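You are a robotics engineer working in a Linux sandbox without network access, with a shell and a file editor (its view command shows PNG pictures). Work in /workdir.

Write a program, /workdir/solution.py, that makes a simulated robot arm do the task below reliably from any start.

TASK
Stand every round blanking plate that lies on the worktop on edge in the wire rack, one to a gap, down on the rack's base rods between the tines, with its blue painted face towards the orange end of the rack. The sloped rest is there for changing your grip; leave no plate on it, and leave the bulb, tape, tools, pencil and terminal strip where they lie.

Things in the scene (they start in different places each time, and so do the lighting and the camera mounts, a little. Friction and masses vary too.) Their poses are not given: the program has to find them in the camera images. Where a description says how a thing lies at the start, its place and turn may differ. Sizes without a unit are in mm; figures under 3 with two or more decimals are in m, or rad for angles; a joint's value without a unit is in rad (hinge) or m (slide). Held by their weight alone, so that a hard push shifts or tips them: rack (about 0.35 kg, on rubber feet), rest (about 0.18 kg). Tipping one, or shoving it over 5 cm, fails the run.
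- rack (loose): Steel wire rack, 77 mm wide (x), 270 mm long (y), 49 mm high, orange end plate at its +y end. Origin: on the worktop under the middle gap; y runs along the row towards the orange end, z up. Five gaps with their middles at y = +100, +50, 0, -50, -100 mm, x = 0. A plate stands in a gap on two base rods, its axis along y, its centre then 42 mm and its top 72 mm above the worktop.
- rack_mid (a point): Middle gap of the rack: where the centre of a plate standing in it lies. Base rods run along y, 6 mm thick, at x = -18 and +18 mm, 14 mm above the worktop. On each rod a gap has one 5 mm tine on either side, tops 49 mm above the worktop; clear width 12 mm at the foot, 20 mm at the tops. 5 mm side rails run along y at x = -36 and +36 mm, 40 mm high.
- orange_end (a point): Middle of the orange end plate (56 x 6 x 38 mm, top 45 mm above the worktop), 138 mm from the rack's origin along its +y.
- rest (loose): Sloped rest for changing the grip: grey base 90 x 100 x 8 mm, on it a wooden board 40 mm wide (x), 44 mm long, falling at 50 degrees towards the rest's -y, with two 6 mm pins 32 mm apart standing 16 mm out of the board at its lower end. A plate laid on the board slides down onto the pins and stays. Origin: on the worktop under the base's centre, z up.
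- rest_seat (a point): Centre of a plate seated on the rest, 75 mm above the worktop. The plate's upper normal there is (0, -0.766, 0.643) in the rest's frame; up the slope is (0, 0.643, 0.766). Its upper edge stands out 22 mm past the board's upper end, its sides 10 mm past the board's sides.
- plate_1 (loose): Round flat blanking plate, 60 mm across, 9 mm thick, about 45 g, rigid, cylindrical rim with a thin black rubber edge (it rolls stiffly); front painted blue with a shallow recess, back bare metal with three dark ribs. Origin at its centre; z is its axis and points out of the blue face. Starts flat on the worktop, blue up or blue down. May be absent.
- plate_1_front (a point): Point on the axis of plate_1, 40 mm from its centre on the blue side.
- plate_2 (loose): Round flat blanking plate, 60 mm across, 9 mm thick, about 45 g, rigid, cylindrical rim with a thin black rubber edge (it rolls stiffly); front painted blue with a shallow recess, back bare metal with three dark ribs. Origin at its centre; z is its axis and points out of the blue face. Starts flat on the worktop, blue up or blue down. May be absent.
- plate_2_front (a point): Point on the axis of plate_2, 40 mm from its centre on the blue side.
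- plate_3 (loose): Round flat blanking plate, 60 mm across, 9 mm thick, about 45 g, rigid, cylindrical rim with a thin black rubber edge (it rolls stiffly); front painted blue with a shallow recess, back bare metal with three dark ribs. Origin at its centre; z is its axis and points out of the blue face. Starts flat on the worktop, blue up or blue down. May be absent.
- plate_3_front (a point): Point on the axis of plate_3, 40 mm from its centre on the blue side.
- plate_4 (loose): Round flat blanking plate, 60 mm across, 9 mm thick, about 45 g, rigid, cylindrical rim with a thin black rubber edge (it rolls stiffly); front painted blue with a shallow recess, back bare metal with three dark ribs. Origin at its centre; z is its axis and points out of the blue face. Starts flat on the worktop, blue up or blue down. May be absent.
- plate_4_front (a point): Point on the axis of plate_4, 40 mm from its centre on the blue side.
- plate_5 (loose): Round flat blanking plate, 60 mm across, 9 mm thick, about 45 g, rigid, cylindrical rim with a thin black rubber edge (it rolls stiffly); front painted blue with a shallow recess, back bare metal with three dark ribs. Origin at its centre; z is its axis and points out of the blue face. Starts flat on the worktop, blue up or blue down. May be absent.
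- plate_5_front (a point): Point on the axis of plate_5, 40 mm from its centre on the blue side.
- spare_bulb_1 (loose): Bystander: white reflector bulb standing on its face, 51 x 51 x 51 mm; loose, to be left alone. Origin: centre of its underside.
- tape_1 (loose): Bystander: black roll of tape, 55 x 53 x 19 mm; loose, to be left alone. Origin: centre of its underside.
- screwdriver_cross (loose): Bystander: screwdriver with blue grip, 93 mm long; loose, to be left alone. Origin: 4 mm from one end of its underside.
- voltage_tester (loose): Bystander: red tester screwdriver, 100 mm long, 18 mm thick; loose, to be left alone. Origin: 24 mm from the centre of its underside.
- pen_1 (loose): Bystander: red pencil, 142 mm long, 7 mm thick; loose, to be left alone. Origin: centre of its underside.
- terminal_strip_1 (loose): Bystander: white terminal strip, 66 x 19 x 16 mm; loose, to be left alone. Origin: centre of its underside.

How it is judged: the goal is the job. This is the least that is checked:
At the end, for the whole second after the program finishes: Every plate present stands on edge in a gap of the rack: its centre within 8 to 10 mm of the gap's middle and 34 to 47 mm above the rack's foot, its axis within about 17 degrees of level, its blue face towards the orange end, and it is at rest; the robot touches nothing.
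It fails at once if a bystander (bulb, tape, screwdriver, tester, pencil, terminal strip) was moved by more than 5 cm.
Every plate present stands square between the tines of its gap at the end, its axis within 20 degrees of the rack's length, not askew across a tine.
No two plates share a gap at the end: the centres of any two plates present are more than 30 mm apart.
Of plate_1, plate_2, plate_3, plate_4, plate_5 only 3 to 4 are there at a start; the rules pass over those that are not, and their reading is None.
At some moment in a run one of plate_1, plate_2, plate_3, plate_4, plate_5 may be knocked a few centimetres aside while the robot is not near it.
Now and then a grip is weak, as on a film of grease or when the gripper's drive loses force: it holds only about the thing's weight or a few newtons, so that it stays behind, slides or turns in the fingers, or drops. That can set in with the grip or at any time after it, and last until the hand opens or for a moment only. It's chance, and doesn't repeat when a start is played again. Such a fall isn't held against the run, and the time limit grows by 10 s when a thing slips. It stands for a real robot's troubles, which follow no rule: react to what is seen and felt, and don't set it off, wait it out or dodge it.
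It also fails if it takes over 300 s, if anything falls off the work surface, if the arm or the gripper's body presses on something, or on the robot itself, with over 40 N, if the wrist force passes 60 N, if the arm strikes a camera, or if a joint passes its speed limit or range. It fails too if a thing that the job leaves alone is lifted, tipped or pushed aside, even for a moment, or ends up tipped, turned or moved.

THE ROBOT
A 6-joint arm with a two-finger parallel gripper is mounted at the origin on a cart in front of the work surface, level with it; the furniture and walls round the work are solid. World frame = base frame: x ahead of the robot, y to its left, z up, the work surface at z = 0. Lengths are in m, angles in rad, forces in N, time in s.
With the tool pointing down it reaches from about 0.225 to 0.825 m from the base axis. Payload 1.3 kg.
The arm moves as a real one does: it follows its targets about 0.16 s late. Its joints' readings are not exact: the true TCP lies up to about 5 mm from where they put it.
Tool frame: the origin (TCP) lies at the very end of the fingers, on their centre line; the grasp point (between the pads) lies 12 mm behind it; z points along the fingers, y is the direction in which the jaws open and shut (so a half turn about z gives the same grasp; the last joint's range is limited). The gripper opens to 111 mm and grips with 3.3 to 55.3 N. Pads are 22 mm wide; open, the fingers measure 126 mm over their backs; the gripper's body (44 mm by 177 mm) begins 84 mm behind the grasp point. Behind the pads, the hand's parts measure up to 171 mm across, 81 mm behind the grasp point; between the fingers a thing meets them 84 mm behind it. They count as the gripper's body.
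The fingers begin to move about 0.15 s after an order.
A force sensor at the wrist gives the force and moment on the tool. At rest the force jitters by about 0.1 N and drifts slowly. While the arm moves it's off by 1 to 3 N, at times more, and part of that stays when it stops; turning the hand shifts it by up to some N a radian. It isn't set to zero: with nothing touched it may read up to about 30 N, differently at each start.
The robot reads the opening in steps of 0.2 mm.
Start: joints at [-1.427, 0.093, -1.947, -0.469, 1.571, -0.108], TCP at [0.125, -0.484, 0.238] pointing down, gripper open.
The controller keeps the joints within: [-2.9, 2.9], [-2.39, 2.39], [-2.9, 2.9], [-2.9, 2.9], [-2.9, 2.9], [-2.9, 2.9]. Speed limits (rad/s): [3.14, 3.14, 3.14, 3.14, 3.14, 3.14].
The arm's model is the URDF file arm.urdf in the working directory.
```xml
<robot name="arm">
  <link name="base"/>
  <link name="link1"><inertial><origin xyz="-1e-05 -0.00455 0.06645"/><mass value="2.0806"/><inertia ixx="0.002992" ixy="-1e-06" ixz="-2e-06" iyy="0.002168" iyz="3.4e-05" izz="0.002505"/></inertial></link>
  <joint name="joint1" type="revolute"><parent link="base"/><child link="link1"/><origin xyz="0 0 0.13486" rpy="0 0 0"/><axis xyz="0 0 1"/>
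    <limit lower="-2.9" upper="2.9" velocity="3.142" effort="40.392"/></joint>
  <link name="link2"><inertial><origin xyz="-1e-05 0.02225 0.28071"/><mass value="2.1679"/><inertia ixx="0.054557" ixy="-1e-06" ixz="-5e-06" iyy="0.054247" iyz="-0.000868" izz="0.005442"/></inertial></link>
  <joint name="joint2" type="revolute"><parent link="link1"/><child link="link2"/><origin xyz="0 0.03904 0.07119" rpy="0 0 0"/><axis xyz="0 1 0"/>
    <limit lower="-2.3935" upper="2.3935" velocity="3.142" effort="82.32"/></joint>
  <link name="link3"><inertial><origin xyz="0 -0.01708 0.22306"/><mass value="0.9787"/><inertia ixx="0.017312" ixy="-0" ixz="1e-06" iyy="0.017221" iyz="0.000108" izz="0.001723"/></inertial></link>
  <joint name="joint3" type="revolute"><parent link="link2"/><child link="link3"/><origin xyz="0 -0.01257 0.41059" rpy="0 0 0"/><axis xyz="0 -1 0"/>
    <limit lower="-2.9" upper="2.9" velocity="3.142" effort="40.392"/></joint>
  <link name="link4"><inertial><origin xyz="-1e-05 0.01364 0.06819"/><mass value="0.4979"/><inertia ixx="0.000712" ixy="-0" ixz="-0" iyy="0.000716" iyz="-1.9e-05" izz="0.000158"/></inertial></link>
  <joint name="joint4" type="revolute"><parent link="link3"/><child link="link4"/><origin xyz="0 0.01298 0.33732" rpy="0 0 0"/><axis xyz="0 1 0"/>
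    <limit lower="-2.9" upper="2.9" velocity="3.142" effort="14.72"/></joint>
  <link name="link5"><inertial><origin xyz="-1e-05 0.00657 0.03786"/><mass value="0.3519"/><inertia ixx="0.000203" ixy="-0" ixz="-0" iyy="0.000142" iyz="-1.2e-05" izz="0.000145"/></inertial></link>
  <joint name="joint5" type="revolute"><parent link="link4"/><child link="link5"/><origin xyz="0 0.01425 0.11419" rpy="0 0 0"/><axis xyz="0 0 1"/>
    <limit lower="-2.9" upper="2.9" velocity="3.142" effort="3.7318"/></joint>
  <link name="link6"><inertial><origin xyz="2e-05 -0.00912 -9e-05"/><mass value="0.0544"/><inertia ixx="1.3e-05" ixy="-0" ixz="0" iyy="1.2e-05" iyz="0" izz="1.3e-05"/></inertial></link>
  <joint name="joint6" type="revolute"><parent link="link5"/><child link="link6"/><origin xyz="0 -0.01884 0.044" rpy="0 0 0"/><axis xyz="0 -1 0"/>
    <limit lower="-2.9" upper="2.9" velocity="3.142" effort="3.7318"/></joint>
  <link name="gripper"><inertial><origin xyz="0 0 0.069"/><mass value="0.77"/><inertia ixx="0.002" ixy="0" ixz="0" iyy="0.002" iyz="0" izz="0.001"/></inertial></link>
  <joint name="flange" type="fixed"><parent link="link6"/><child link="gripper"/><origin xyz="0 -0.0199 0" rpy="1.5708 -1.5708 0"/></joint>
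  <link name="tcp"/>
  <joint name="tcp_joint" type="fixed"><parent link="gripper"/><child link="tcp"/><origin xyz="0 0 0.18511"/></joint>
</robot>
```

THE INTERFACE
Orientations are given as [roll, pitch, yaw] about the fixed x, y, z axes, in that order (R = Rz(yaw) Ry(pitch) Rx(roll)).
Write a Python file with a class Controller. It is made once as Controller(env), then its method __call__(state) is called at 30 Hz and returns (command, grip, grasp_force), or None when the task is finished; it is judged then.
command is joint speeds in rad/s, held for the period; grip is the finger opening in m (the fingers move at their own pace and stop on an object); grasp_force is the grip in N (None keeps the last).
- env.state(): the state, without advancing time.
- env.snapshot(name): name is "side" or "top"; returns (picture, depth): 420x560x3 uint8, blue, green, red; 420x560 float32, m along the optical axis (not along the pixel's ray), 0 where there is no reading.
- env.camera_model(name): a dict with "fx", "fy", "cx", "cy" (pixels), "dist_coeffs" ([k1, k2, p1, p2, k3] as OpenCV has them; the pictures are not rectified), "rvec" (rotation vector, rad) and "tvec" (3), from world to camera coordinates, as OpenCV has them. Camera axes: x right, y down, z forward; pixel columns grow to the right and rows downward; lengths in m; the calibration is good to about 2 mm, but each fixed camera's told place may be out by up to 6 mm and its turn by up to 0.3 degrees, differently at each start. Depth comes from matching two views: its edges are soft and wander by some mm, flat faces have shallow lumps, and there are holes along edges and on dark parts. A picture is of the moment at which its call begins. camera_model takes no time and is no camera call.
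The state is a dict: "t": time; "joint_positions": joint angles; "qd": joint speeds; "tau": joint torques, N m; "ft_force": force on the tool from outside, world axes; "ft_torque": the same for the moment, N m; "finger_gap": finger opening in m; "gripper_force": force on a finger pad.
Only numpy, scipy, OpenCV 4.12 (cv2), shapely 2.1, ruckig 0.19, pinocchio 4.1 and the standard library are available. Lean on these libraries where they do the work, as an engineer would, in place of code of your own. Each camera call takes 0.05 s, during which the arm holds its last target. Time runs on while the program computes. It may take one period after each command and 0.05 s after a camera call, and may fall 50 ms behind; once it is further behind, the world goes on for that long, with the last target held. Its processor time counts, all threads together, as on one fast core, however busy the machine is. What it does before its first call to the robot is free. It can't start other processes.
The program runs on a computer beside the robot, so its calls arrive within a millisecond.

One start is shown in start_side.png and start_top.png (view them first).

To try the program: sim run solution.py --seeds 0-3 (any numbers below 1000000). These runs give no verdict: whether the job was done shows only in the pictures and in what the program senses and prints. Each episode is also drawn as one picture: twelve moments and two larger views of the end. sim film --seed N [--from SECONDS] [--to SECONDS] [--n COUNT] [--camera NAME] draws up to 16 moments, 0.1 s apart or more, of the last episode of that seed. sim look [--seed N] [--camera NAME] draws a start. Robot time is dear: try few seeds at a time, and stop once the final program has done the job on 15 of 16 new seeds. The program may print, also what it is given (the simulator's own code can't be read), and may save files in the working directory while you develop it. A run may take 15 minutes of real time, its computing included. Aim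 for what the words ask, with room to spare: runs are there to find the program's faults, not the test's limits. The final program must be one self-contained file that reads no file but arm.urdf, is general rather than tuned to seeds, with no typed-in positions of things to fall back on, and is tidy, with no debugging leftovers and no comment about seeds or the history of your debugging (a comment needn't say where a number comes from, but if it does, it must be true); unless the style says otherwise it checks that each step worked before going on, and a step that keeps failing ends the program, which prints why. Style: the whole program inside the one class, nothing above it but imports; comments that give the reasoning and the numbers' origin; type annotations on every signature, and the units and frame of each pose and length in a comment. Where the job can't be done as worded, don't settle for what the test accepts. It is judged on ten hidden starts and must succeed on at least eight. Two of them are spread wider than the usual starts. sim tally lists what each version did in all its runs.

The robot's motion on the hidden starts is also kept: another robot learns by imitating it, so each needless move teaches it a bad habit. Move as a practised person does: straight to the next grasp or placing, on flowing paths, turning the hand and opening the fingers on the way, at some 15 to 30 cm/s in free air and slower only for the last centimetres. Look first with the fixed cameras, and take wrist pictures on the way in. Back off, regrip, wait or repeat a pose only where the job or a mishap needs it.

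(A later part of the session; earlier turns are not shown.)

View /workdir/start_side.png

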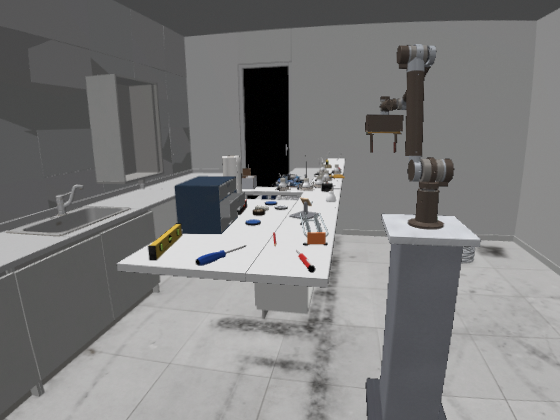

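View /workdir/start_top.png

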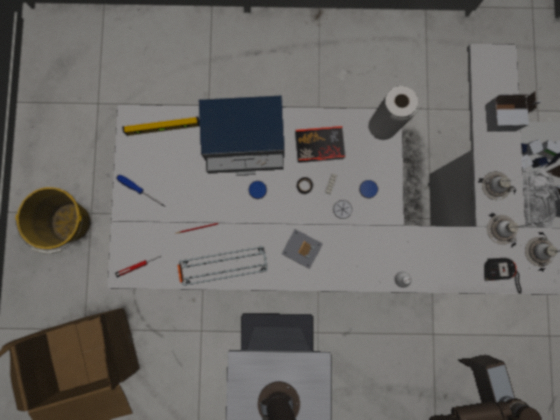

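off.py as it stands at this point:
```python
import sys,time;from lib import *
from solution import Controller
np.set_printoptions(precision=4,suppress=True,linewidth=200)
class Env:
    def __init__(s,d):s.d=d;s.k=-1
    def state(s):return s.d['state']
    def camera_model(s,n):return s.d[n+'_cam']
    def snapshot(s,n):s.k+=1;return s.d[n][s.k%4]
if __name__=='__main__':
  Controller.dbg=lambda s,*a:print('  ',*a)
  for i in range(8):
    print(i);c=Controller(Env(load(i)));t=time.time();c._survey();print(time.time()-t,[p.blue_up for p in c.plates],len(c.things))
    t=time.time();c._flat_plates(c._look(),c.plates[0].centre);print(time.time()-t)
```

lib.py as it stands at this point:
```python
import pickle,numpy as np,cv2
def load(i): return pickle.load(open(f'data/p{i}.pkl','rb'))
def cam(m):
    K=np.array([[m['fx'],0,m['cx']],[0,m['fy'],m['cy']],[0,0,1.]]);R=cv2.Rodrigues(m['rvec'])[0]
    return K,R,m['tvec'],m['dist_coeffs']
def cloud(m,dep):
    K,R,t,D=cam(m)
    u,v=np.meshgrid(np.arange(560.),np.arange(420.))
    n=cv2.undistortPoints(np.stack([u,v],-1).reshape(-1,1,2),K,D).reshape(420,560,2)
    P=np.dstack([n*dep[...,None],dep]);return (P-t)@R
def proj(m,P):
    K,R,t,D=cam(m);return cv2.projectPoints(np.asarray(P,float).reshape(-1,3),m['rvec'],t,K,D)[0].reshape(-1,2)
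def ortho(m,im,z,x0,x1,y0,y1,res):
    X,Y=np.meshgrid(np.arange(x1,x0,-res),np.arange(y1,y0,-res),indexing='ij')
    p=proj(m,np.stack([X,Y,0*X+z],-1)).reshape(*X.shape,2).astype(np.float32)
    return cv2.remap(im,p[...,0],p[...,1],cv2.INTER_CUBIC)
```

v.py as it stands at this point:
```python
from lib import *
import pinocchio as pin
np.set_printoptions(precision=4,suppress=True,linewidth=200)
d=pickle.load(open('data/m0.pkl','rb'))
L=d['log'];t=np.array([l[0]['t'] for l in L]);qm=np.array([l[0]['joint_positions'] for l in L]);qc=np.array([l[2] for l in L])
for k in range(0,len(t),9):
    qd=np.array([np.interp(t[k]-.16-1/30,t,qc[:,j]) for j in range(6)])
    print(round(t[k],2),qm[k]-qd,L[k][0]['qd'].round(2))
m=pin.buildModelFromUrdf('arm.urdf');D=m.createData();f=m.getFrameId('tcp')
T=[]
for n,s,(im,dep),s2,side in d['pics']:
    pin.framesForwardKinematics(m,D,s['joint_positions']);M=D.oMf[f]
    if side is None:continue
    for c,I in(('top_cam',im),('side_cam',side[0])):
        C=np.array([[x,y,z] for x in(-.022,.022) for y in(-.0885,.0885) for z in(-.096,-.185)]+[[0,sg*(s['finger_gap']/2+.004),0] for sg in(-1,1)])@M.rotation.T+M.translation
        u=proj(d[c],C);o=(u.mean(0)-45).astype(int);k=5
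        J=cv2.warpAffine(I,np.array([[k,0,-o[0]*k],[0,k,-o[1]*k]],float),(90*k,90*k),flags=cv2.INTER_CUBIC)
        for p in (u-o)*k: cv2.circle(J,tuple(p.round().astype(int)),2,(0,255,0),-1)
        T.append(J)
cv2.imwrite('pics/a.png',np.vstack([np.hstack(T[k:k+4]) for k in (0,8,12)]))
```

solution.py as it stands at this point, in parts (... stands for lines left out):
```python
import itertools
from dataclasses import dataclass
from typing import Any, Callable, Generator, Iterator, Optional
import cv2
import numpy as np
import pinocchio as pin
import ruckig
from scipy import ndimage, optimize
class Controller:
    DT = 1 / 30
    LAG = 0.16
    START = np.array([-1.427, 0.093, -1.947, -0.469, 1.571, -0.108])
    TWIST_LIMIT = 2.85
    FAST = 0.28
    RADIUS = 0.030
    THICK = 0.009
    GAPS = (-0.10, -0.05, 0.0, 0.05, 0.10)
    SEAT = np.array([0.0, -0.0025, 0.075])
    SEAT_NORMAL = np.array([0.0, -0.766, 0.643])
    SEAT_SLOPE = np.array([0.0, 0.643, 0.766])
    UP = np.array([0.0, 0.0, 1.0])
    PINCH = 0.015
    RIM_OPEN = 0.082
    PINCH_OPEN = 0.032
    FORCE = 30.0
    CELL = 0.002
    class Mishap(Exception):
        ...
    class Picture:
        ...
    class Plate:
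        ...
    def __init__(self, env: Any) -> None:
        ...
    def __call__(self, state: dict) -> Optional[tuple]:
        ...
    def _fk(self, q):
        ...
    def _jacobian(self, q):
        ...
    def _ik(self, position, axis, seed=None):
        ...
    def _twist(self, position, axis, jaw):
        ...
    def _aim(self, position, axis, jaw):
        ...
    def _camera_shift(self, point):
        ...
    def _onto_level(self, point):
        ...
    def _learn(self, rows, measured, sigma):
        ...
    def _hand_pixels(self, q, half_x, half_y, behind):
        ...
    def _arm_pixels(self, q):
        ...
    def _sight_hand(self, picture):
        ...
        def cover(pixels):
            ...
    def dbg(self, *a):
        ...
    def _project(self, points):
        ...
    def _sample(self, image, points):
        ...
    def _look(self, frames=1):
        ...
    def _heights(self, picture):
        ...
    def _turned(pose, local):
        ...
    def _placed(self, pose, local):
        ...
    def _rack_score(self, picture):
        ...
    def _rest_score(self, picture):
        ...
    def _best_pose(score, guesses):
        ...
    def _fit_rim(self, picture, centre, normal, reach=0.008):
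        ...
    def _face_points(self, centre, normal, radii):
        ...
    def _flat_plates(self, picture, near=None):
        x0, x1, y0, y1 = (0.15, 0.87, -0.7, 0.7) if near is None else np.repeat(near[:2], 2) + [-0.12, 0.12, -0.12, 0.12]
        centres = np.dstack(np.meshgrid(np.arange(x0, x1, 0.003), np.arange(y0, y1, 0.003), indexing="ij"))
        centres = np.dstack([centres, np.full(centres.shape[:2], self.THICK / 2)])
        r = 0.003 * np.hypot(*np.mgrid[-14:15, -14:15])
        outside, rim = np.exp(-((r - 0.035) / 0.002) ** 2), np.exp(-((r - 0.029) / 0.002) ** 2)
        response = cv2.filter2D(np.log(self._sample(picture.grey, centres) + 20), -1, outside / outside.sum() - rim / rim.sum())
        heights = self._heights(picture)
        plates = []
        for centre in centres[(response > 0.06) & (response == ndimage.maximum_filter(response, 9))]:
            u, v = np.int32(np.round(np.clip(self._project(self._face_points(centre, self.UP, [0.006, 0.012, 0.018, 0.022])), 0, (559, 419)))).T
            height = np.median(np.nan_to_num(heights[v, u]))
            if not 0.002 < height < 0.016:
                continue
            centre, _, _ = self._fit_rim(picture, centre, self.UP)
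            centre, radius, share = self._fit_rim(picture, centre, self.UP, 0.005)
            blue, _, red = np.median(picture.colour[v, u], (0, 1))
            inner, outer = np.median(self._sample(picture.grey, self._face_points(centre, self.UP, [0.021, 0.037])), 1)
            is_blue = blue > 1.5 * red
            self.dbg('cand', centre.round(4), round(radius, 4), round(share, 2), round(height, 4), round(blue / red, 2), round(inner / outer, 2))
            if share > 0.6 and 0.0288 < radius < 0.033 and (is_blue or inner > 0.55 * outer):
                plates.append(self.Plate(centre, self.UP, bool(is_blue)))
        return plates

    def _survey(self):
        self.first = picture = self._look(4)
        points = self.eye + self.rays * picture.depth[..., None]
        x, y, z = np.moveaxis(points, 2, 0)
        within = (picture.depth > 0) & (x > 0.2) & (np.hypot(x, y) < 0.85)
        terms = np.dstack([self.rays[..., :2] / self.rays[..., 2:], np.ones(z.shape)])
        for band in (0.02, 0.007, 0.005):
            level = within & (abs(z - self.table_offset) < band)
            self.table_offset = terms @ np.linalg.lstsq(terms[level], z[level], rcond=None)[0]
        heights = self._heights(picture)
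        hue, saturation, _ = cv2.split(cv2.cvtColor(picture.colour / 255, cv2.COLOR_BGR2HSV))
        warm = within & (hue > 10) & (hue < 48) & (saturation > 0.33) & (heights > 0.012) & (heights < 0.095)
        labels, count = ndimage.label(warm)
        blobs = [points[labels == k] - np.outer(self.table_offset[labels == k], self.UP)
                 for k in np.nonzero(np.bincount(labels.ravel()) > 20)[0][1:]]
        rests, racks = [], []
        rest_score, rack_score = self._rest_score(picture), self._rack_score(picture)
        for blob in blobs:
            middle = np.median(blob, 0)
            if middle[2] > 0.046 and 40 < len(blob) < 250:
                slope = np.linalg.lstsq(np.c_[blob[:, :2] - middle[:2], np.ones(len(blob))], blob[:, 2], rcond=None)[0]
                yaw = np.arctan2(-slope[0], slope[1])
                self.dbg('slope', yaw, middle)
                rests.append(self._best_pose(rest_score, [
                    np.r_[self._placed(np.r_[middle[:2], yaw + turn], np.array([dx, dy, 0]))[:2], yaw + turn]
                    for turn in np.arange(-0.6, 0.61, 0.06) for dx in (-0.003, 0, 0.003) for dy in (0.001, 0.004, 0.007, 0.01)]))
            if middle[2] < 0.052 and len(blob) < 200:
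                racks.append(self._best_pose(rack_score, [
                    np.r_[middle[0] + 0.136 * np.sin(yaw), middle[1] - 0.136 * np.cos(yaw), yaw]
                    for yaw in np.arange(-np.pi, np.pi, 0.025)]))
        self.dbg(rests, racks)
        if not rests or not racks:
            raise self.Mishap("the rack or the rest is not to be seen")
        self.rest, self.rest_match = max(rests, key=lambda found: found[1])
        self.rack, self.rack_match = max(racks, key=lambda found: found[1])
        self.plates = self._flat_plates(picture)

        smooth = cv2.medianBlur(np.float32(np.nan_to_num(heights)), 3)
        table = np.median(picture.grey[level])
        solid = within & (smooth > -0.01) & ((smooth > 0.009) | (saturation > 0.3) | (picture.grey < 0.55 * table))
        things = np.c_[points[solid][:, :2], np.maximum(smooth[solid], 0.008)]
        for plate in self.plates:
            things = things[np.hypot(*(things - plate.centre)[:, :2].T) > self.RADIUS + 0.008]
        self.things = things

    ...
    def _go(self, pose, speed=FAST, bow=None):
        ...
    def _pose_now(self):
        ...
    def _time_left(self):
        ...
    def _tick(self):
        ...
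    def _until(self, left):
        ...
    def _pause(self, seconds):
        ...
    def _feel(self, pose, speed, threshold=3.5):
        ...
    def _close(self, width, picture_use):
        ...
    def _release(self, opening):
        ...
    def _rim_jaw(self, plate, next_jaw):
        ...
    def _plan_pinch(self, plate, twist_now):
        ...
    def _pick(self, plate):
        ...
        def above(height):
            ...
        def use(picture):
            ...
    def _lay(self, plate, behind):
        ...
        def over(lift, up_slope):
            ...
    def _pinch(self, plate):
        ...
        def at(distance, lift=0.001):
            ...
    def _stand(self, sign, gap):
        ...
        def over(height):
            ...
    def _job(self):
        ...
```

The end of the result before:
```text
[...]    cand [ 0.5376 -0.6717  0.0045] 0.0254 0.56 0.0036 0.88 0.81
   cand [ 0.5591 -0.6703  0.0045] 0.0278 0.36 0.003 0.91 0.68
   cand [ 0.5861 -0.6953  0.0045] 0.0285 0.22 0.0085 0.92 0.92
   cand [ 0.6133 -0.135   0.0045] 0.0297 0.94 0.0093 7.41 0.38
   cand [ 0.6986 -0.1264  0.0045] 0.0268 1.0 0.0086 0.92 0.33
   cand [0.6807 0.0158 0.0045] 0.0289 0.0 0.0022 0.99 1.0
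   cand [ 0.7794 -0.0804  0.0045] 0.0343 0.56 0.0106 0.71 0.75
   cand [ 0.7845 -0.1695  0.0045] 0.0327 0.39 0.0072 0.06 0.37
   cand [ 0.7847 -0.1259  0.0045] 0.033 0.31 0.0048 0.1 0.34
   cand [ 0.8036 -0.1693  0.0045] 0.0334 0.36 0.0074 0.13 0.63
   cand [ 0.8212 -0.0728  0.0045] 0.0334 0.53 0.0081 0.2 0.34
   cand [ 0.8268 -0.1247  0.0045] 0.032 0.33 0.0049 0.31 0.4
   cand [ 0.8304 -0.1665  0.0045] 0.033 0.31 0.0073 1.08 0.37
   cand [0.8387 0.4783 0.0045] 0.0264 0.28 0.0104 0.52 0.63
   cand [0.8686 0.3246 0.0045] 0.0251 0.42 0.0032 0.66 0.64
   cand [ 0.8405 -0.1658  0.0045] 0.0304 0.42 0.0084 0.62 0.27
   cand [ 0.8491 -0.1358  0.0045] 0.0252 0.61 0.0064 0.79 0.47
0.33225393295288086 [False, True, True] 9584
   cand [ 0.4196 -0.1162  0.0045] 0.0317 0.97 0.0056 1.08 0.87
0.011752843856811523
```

```bash
cd /workdir; python3 - <<'E'
s=open('solution.py').read()
a=s.index("                slope = np.linalg.lstsq(np.c_[blob");b=s.index("            if middle[2] < 0.052")
s=s[:a]+'''                rests.append(self._best_pose(rest_score, [
                    np.r_[self._placed(np.r_[middle[:2], yaw], np.array([dx, dy, 0]))[:2], yaw]
                    for yaw in np.arange(-np.pi, np.pi, 0.06) for dx in (-0.002, 0.002) for dy in (0.0035, 0.0065)]))
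'''+s[b:]
s=s.replace("share > 0.6 and 0.0288 < radius < 0.033","share > 0.75 and 0.0286 < radius < 0.0338")
s=s.replace("            self.dbg('cand', centre.round(4), round(radius, 4), round(share, 2), round(height, 4), round(blue / red, 2), round(inner / outer, 2))\n","")
open('solution.py','w').write(s)
E
python3 off.py | cut -c1-150
cat > devtail.py <<'E'

import pickle as _pk, os as _os
np.set_printoptions(precision=4,suppress=True,linewidth=200)
_Base=Controller
class _Env:
    def __init__(s,e): s.e=e; s.pics=[]; s.tag=lambda:''
    def state(s): return s.e.state()
    def camera_model(s,n): return s.e.camera_model(n)
    def snapshot(s,n):
        st=s.e.state(); r=s.e.snapshot(n); s.pics.append((s.tag(),n,st,r)); return r
class Controller(_Base):
    def __init__(s,env):
        s.rec=_Env(env); s.log=[]; s.msgs=[]; s.rec.tag=s.where; super().__init__(s.rec)
    def where(s):
        import sys; f=sys._getframe(); n=[]
        while f:
            if f.f_code.co_name.startswith('_') and not f.f_code.co_name.startswith('__'): n.append(f.f_code.co_name)
            f=f.f_back
        return '/'.join(n[:3])
    def dbg(s,*a): s.msgs.append(f"{s.state['t']:.2f} "+' '.join(map(str,a)))
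    def __call__(s,st):
        try: r=super().__call__(st)
        except Exception:
            import traceback; traceback.print_exc(); print(traceback.format_exc()); r=None
        s.log.append((st,s.q.copy(),s.opening,s.held))
        if r is None:
            s.rec.snapshot('side')
            n=len([f for f in _os.listdir('data') if f.startswith('r') and f.endswith('pkl')])
            open(f'data/r{n}.txt','w').write('\n'.join(s.msgs)+'\n')
            _pk.dump(dict(log=s.log,pics=s.rec.pics,top_cam=s.rec.camera_model('top'),side_cam=s.rec.camera_model('side'),rack=s.rack,rest=s.rest,error=s.error),open(f'data/r{n}.pkl','wb'))
            print('log',n,s.error)
        return r
E
cat solution.py devtail.py > dev.py; sim run dev.py --seeds 0; cat data/r0.txt
```

```text
0
   [(array([0.4785, 0.1261, 0.3893]), np.float64(6.150907039642334))] [(array([ 0.479 ,  0.3399, -0.2453]), np.float64(58.00316619873047))]
0.3299853801727295 [False, True, True] 9999
0.013859748840332031
1
   [(array([0.5288, 0.1032, 0.1373]), np.float64(4.5346527099609375))] [(array([ 0.8909, -0.1181,  1.6767]), np.float64(25.982498168945312)), (array([
0.31714797019958496 [False, True, True, True] 9782
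0.012887716293334961
2
   [(array([0.426 , 0.0582, 0.1827]), np.float64(5.776329040527344))] [(array([ 0.7693,  0.0302, -2.7055]), np.float64(22.675569534301758)), (array([ 
0.3997769355773926 [True, True, True, False] 10371
0.009463310241699219
3
   [(array([ 0.592 , -0.0552, -0.2792]), np.float64(5.6038818359375))] [(array([ 0.8956, -0.1111,  1.6769]), np.float64(25.752702713012695)), (array([
0.3375813961029053 [True, True, False] 9522
0.013699531555175781
4
   [(array([0.5515, 0.0776, 0.3313]), np.float64(3.5342164039611816))] [(array([ 0.4672,  0.3362, -0.0599]), np.float64(40.107093811035156))]
0.26332640647888184 [True, False, False, True] 9595
0.00965118408203125
5
   [(array([ 0.5195,  0.0061, -0.0694]), np.float64(3.8784613609313965))] [(array([ 0.7018, -0.1175, -1.4177]), np.float64(25.867897033691406)), (arra
0.4025743007659912 [False, True, False, True] 10117
0.015199422836303711
6
   [(array([0.5626, 0.1109, 0.4667]), np.float64(4.05763578414917))] [(array([ 0.5126,  0.3092, -0.1344]), np.float64(51.51013946533203))]
0.2817075252532959 [False, True, True] 10140
0.010995864868164062
7
   [(array([0.5486, 0.1127, 0.0708]), np.float64(3.172626495361328))] [(array([ 0.4671,  0.3322, -0.1106]), np.float64(48.325828552246094))]
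0.2667520046234131 [False, True, True] 9584
0.009806632995605469
seed 0: ran (49.1 s, 0.43 s of it while the program computed)
  peaks (forces smoothed over 0.04 s; joint_speed as a share of its limit): {'wrist_N': 20.72, 'joint_speed': 0.66}
  printed:
    log 0 [-0.0027 -0.0014 -0.0014 -0.0009  0.0007 -0.0003  0.0008 -0.      0.0045 -0.0009  0.0002]
seed 0 drawn, picture: /workdir/pics/film_10_0.png
1 run
0.00 [(array([0.4785, 0.1261, 0.3897]), np.float64(6.150910377502441))] [(array([ 0.479 ,  0.3399, -0.2453]), np.float64(58.003440856933594))]
0.00 rim twist 0.8000000000000029 0.02615417483649378
2.37 hand [5.5 1.5] surprise [5.5 1.5] 0.31
2.37 relook [array([-0.0001,  0.0002,  0.    ])]
4.55 touch True -0.0019446244861068829 -0.0018985573316971263
4.82 hand [5.5 1.6] surprise [-0.5 -0. ] 0.29
4.82 rack [-0.     -0.      0.0003] 1.0400610210128682
5.00 closed 0.05904 32.16071190254297
5.00 behind 0.004641618631764373
5.00 pinch plan (1, 0.0, 0.0, 0.085386644380908, -2.371073387223589)
5.00 pinch plan (1, 0.0, 0.0, 0.085386644380908, -2.371073387223589)
7.60 hand [5.6 2. ] surprise [0.5 0.1] 0.21
8.42 lay touched False
8.52 hand [5.5 2.1] surprise [-0.  0.] 0.2
9.13 pinch plan (1, 0.0, 0.0, 0.085386644380908, -2.371073387223589)
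10.95 hand [4.7 4.5] surprise [-0.2  2. ] 0.17
12.13 hand [4.6 4.4] surprise [-0.2  0.8] 0.18
12.32 closed 0.00888 29.997630715370178
14.62 hand [4.6 4.4] surprise [0.1 0.1] 0.47
16.30 stand False [0. 0. 0.]
16.40 hand [4.8 4.3] surprise [ 0.1 -0.1] 0.46
16.55 rest [-0.0024 -0.001  -0.0108] 1.0121842933086624
16.95 rim twist -2.3 0.025225153768812864
18.18 hand [5.4 3.2] surprise [0.4 0. ] 0.18
18.18 relook [array([0.0001, 0.0002, 0.    ]), array([0.1018, 0.0246, 0.    ])]
20.13 touch True -0.0011587475277202164 0.00024196551533867496
20.40 hand [5.7 2.6] surprise [ 0.2 -0. ] 0.2
20.40 rack [-0.     -0.0001 -0.0001] 1.0104394178485936
20.58 closed 0.05904 30.80326906452683
20.58 behind 0.004544101541661623
20.58 pinch plan (-1, -0.05, 0.0, np.float64(0.0996322475291942), np.float64(0.7051105145031569))
20.58 pinch plan (-1, -0.05, 0.0, np.float64(0.0996322475291942), np.float64(0.7051105145031569))
22.28 hand [5.6 2. ] surprise [ 0.  -0.6] 0.2
23.10 lay touched False
23.20 hand [5.7 2.1] surprise [ 0.  -0.5] 0.19
23.82 pinch plan (-1, -0.05, 0.0, np.float64(0.0996322475291942), np.float64(0.7051105145031569))
25.80 hand [4.7 4.5] surprise [-0.1  0.6] 0.24
26.95 hand [4.8 4.2] surprise [-0.1  0.3] 0.3
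27.13 closed 0.00888 29.98375654220581
28.70 hand [4.5 4.4] surprise [-0.1  0.2] 0.5
30.38 stand False [0. 0. 0.]
30.48 hand [4.3 4.2] surprise [-0.5  0. ] 0.46
30.63 rest [-0.0027 -0.0011  0.0015] 1.0108773326871014
31.03 rim twist 0.5000000000000027 0.020887318520655174
32.10 hand [5.1 3.6] surprise [-0.   0.2] 0.22
32.10 relook [array([-0.0002,  0.0001,  0.    ])]
34.15 touch True -0.001852708994240282 -0.000259519760889508
34.42 hand [5.7 3. ] surprise [-0.   0.1] 0.21
34.42 rack [0.0002 0.0001 0.0018] 1.0176336416346612
34.60 closed 0.05904 33.31125472825079
34.60 behind 0.004571099466848578
34.60 pinch plan (1, -0.1, 0.0, 0.09828011734032666, -2.512542379654682)
34.60 pinch plan (1, -0.1, 0.0, 0.09828011734032666, -2.512542379654682)
36.30 hand [5.6 2. ] surprise [ 0.  -0.5] 0.77
37.12 lay touched False
37.22 hand [5.5 2.2] surprise [-0.1 -0.3] 0.82
37.83 pinch plan (1, -0.1, 0.0, 0.09828011734032666, -2.512542379654682)
39.65 hand [4.7 4.5] surprise [0.  0.4] 0.37
40.80 hand [4.6 4.1] surprise [-0.2  0.1] 0.35
40.98 closed 0.00888 29.989543855190277
43.35 hand [4.8 4.2] surprise [0.2 0.2] 0.42
45.03 stand False [0. 0. 0.]
45.13 hand [5.1 4.1] surprise [0.2 0.1] 0.44
45.28 rest [-0.0026 -0.0012 -0.0047] 0.9817169705801684
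```

View /workdir/pics/film_10_0.png

```bash
cd /workdir; cat > show.py <<'E'
import sys;from lib import *
d=pickle.load(open(f'data/r{sys.argv[1]}.pkl','rb'));pat=sys.argv[2].split(',');what=sys.argv[3]
c=np.r_[d[what][:2],.05];w,h,k=(40,32,5) if what=='rest' else (56,28,5)
if len(sys.argv)>4:w,h,k=map(int,sys.argv[4].split(','))
T=[]
for tag,n,st,(im,dep) in d['pics']:
    if n=='top' and any(p in tag for p in pat):
        o=proj(d['top_cam'],c)[0]-(w,h);J=cv2.warpAffine(im,np.array([[k,0,-o[0]*k],[0,k,-o[1]*k]],float),(2*w*k,2*h*k),flags=cv2.INTER_CUBIC)
        J=cv2.convertScaleAbs(J,alpha=1.25);cv2.putText(J,f"{st['t']:.1f} {tag[6:]}",(3,14),0,.5,(0,0,255),1);T.append(J)
n=max(1,1800//T[0].shape[1]);T+=[0*T[0]]*(-len(T)%n)
cv2.imwrite('pics/a.png',np.vstack([np.hstack(T[i:i+n]) for i in range(0,len(T),n)]))
E
python3 show.py 0 _lay,_pinch rest
```

View /workdir/pics/a.png

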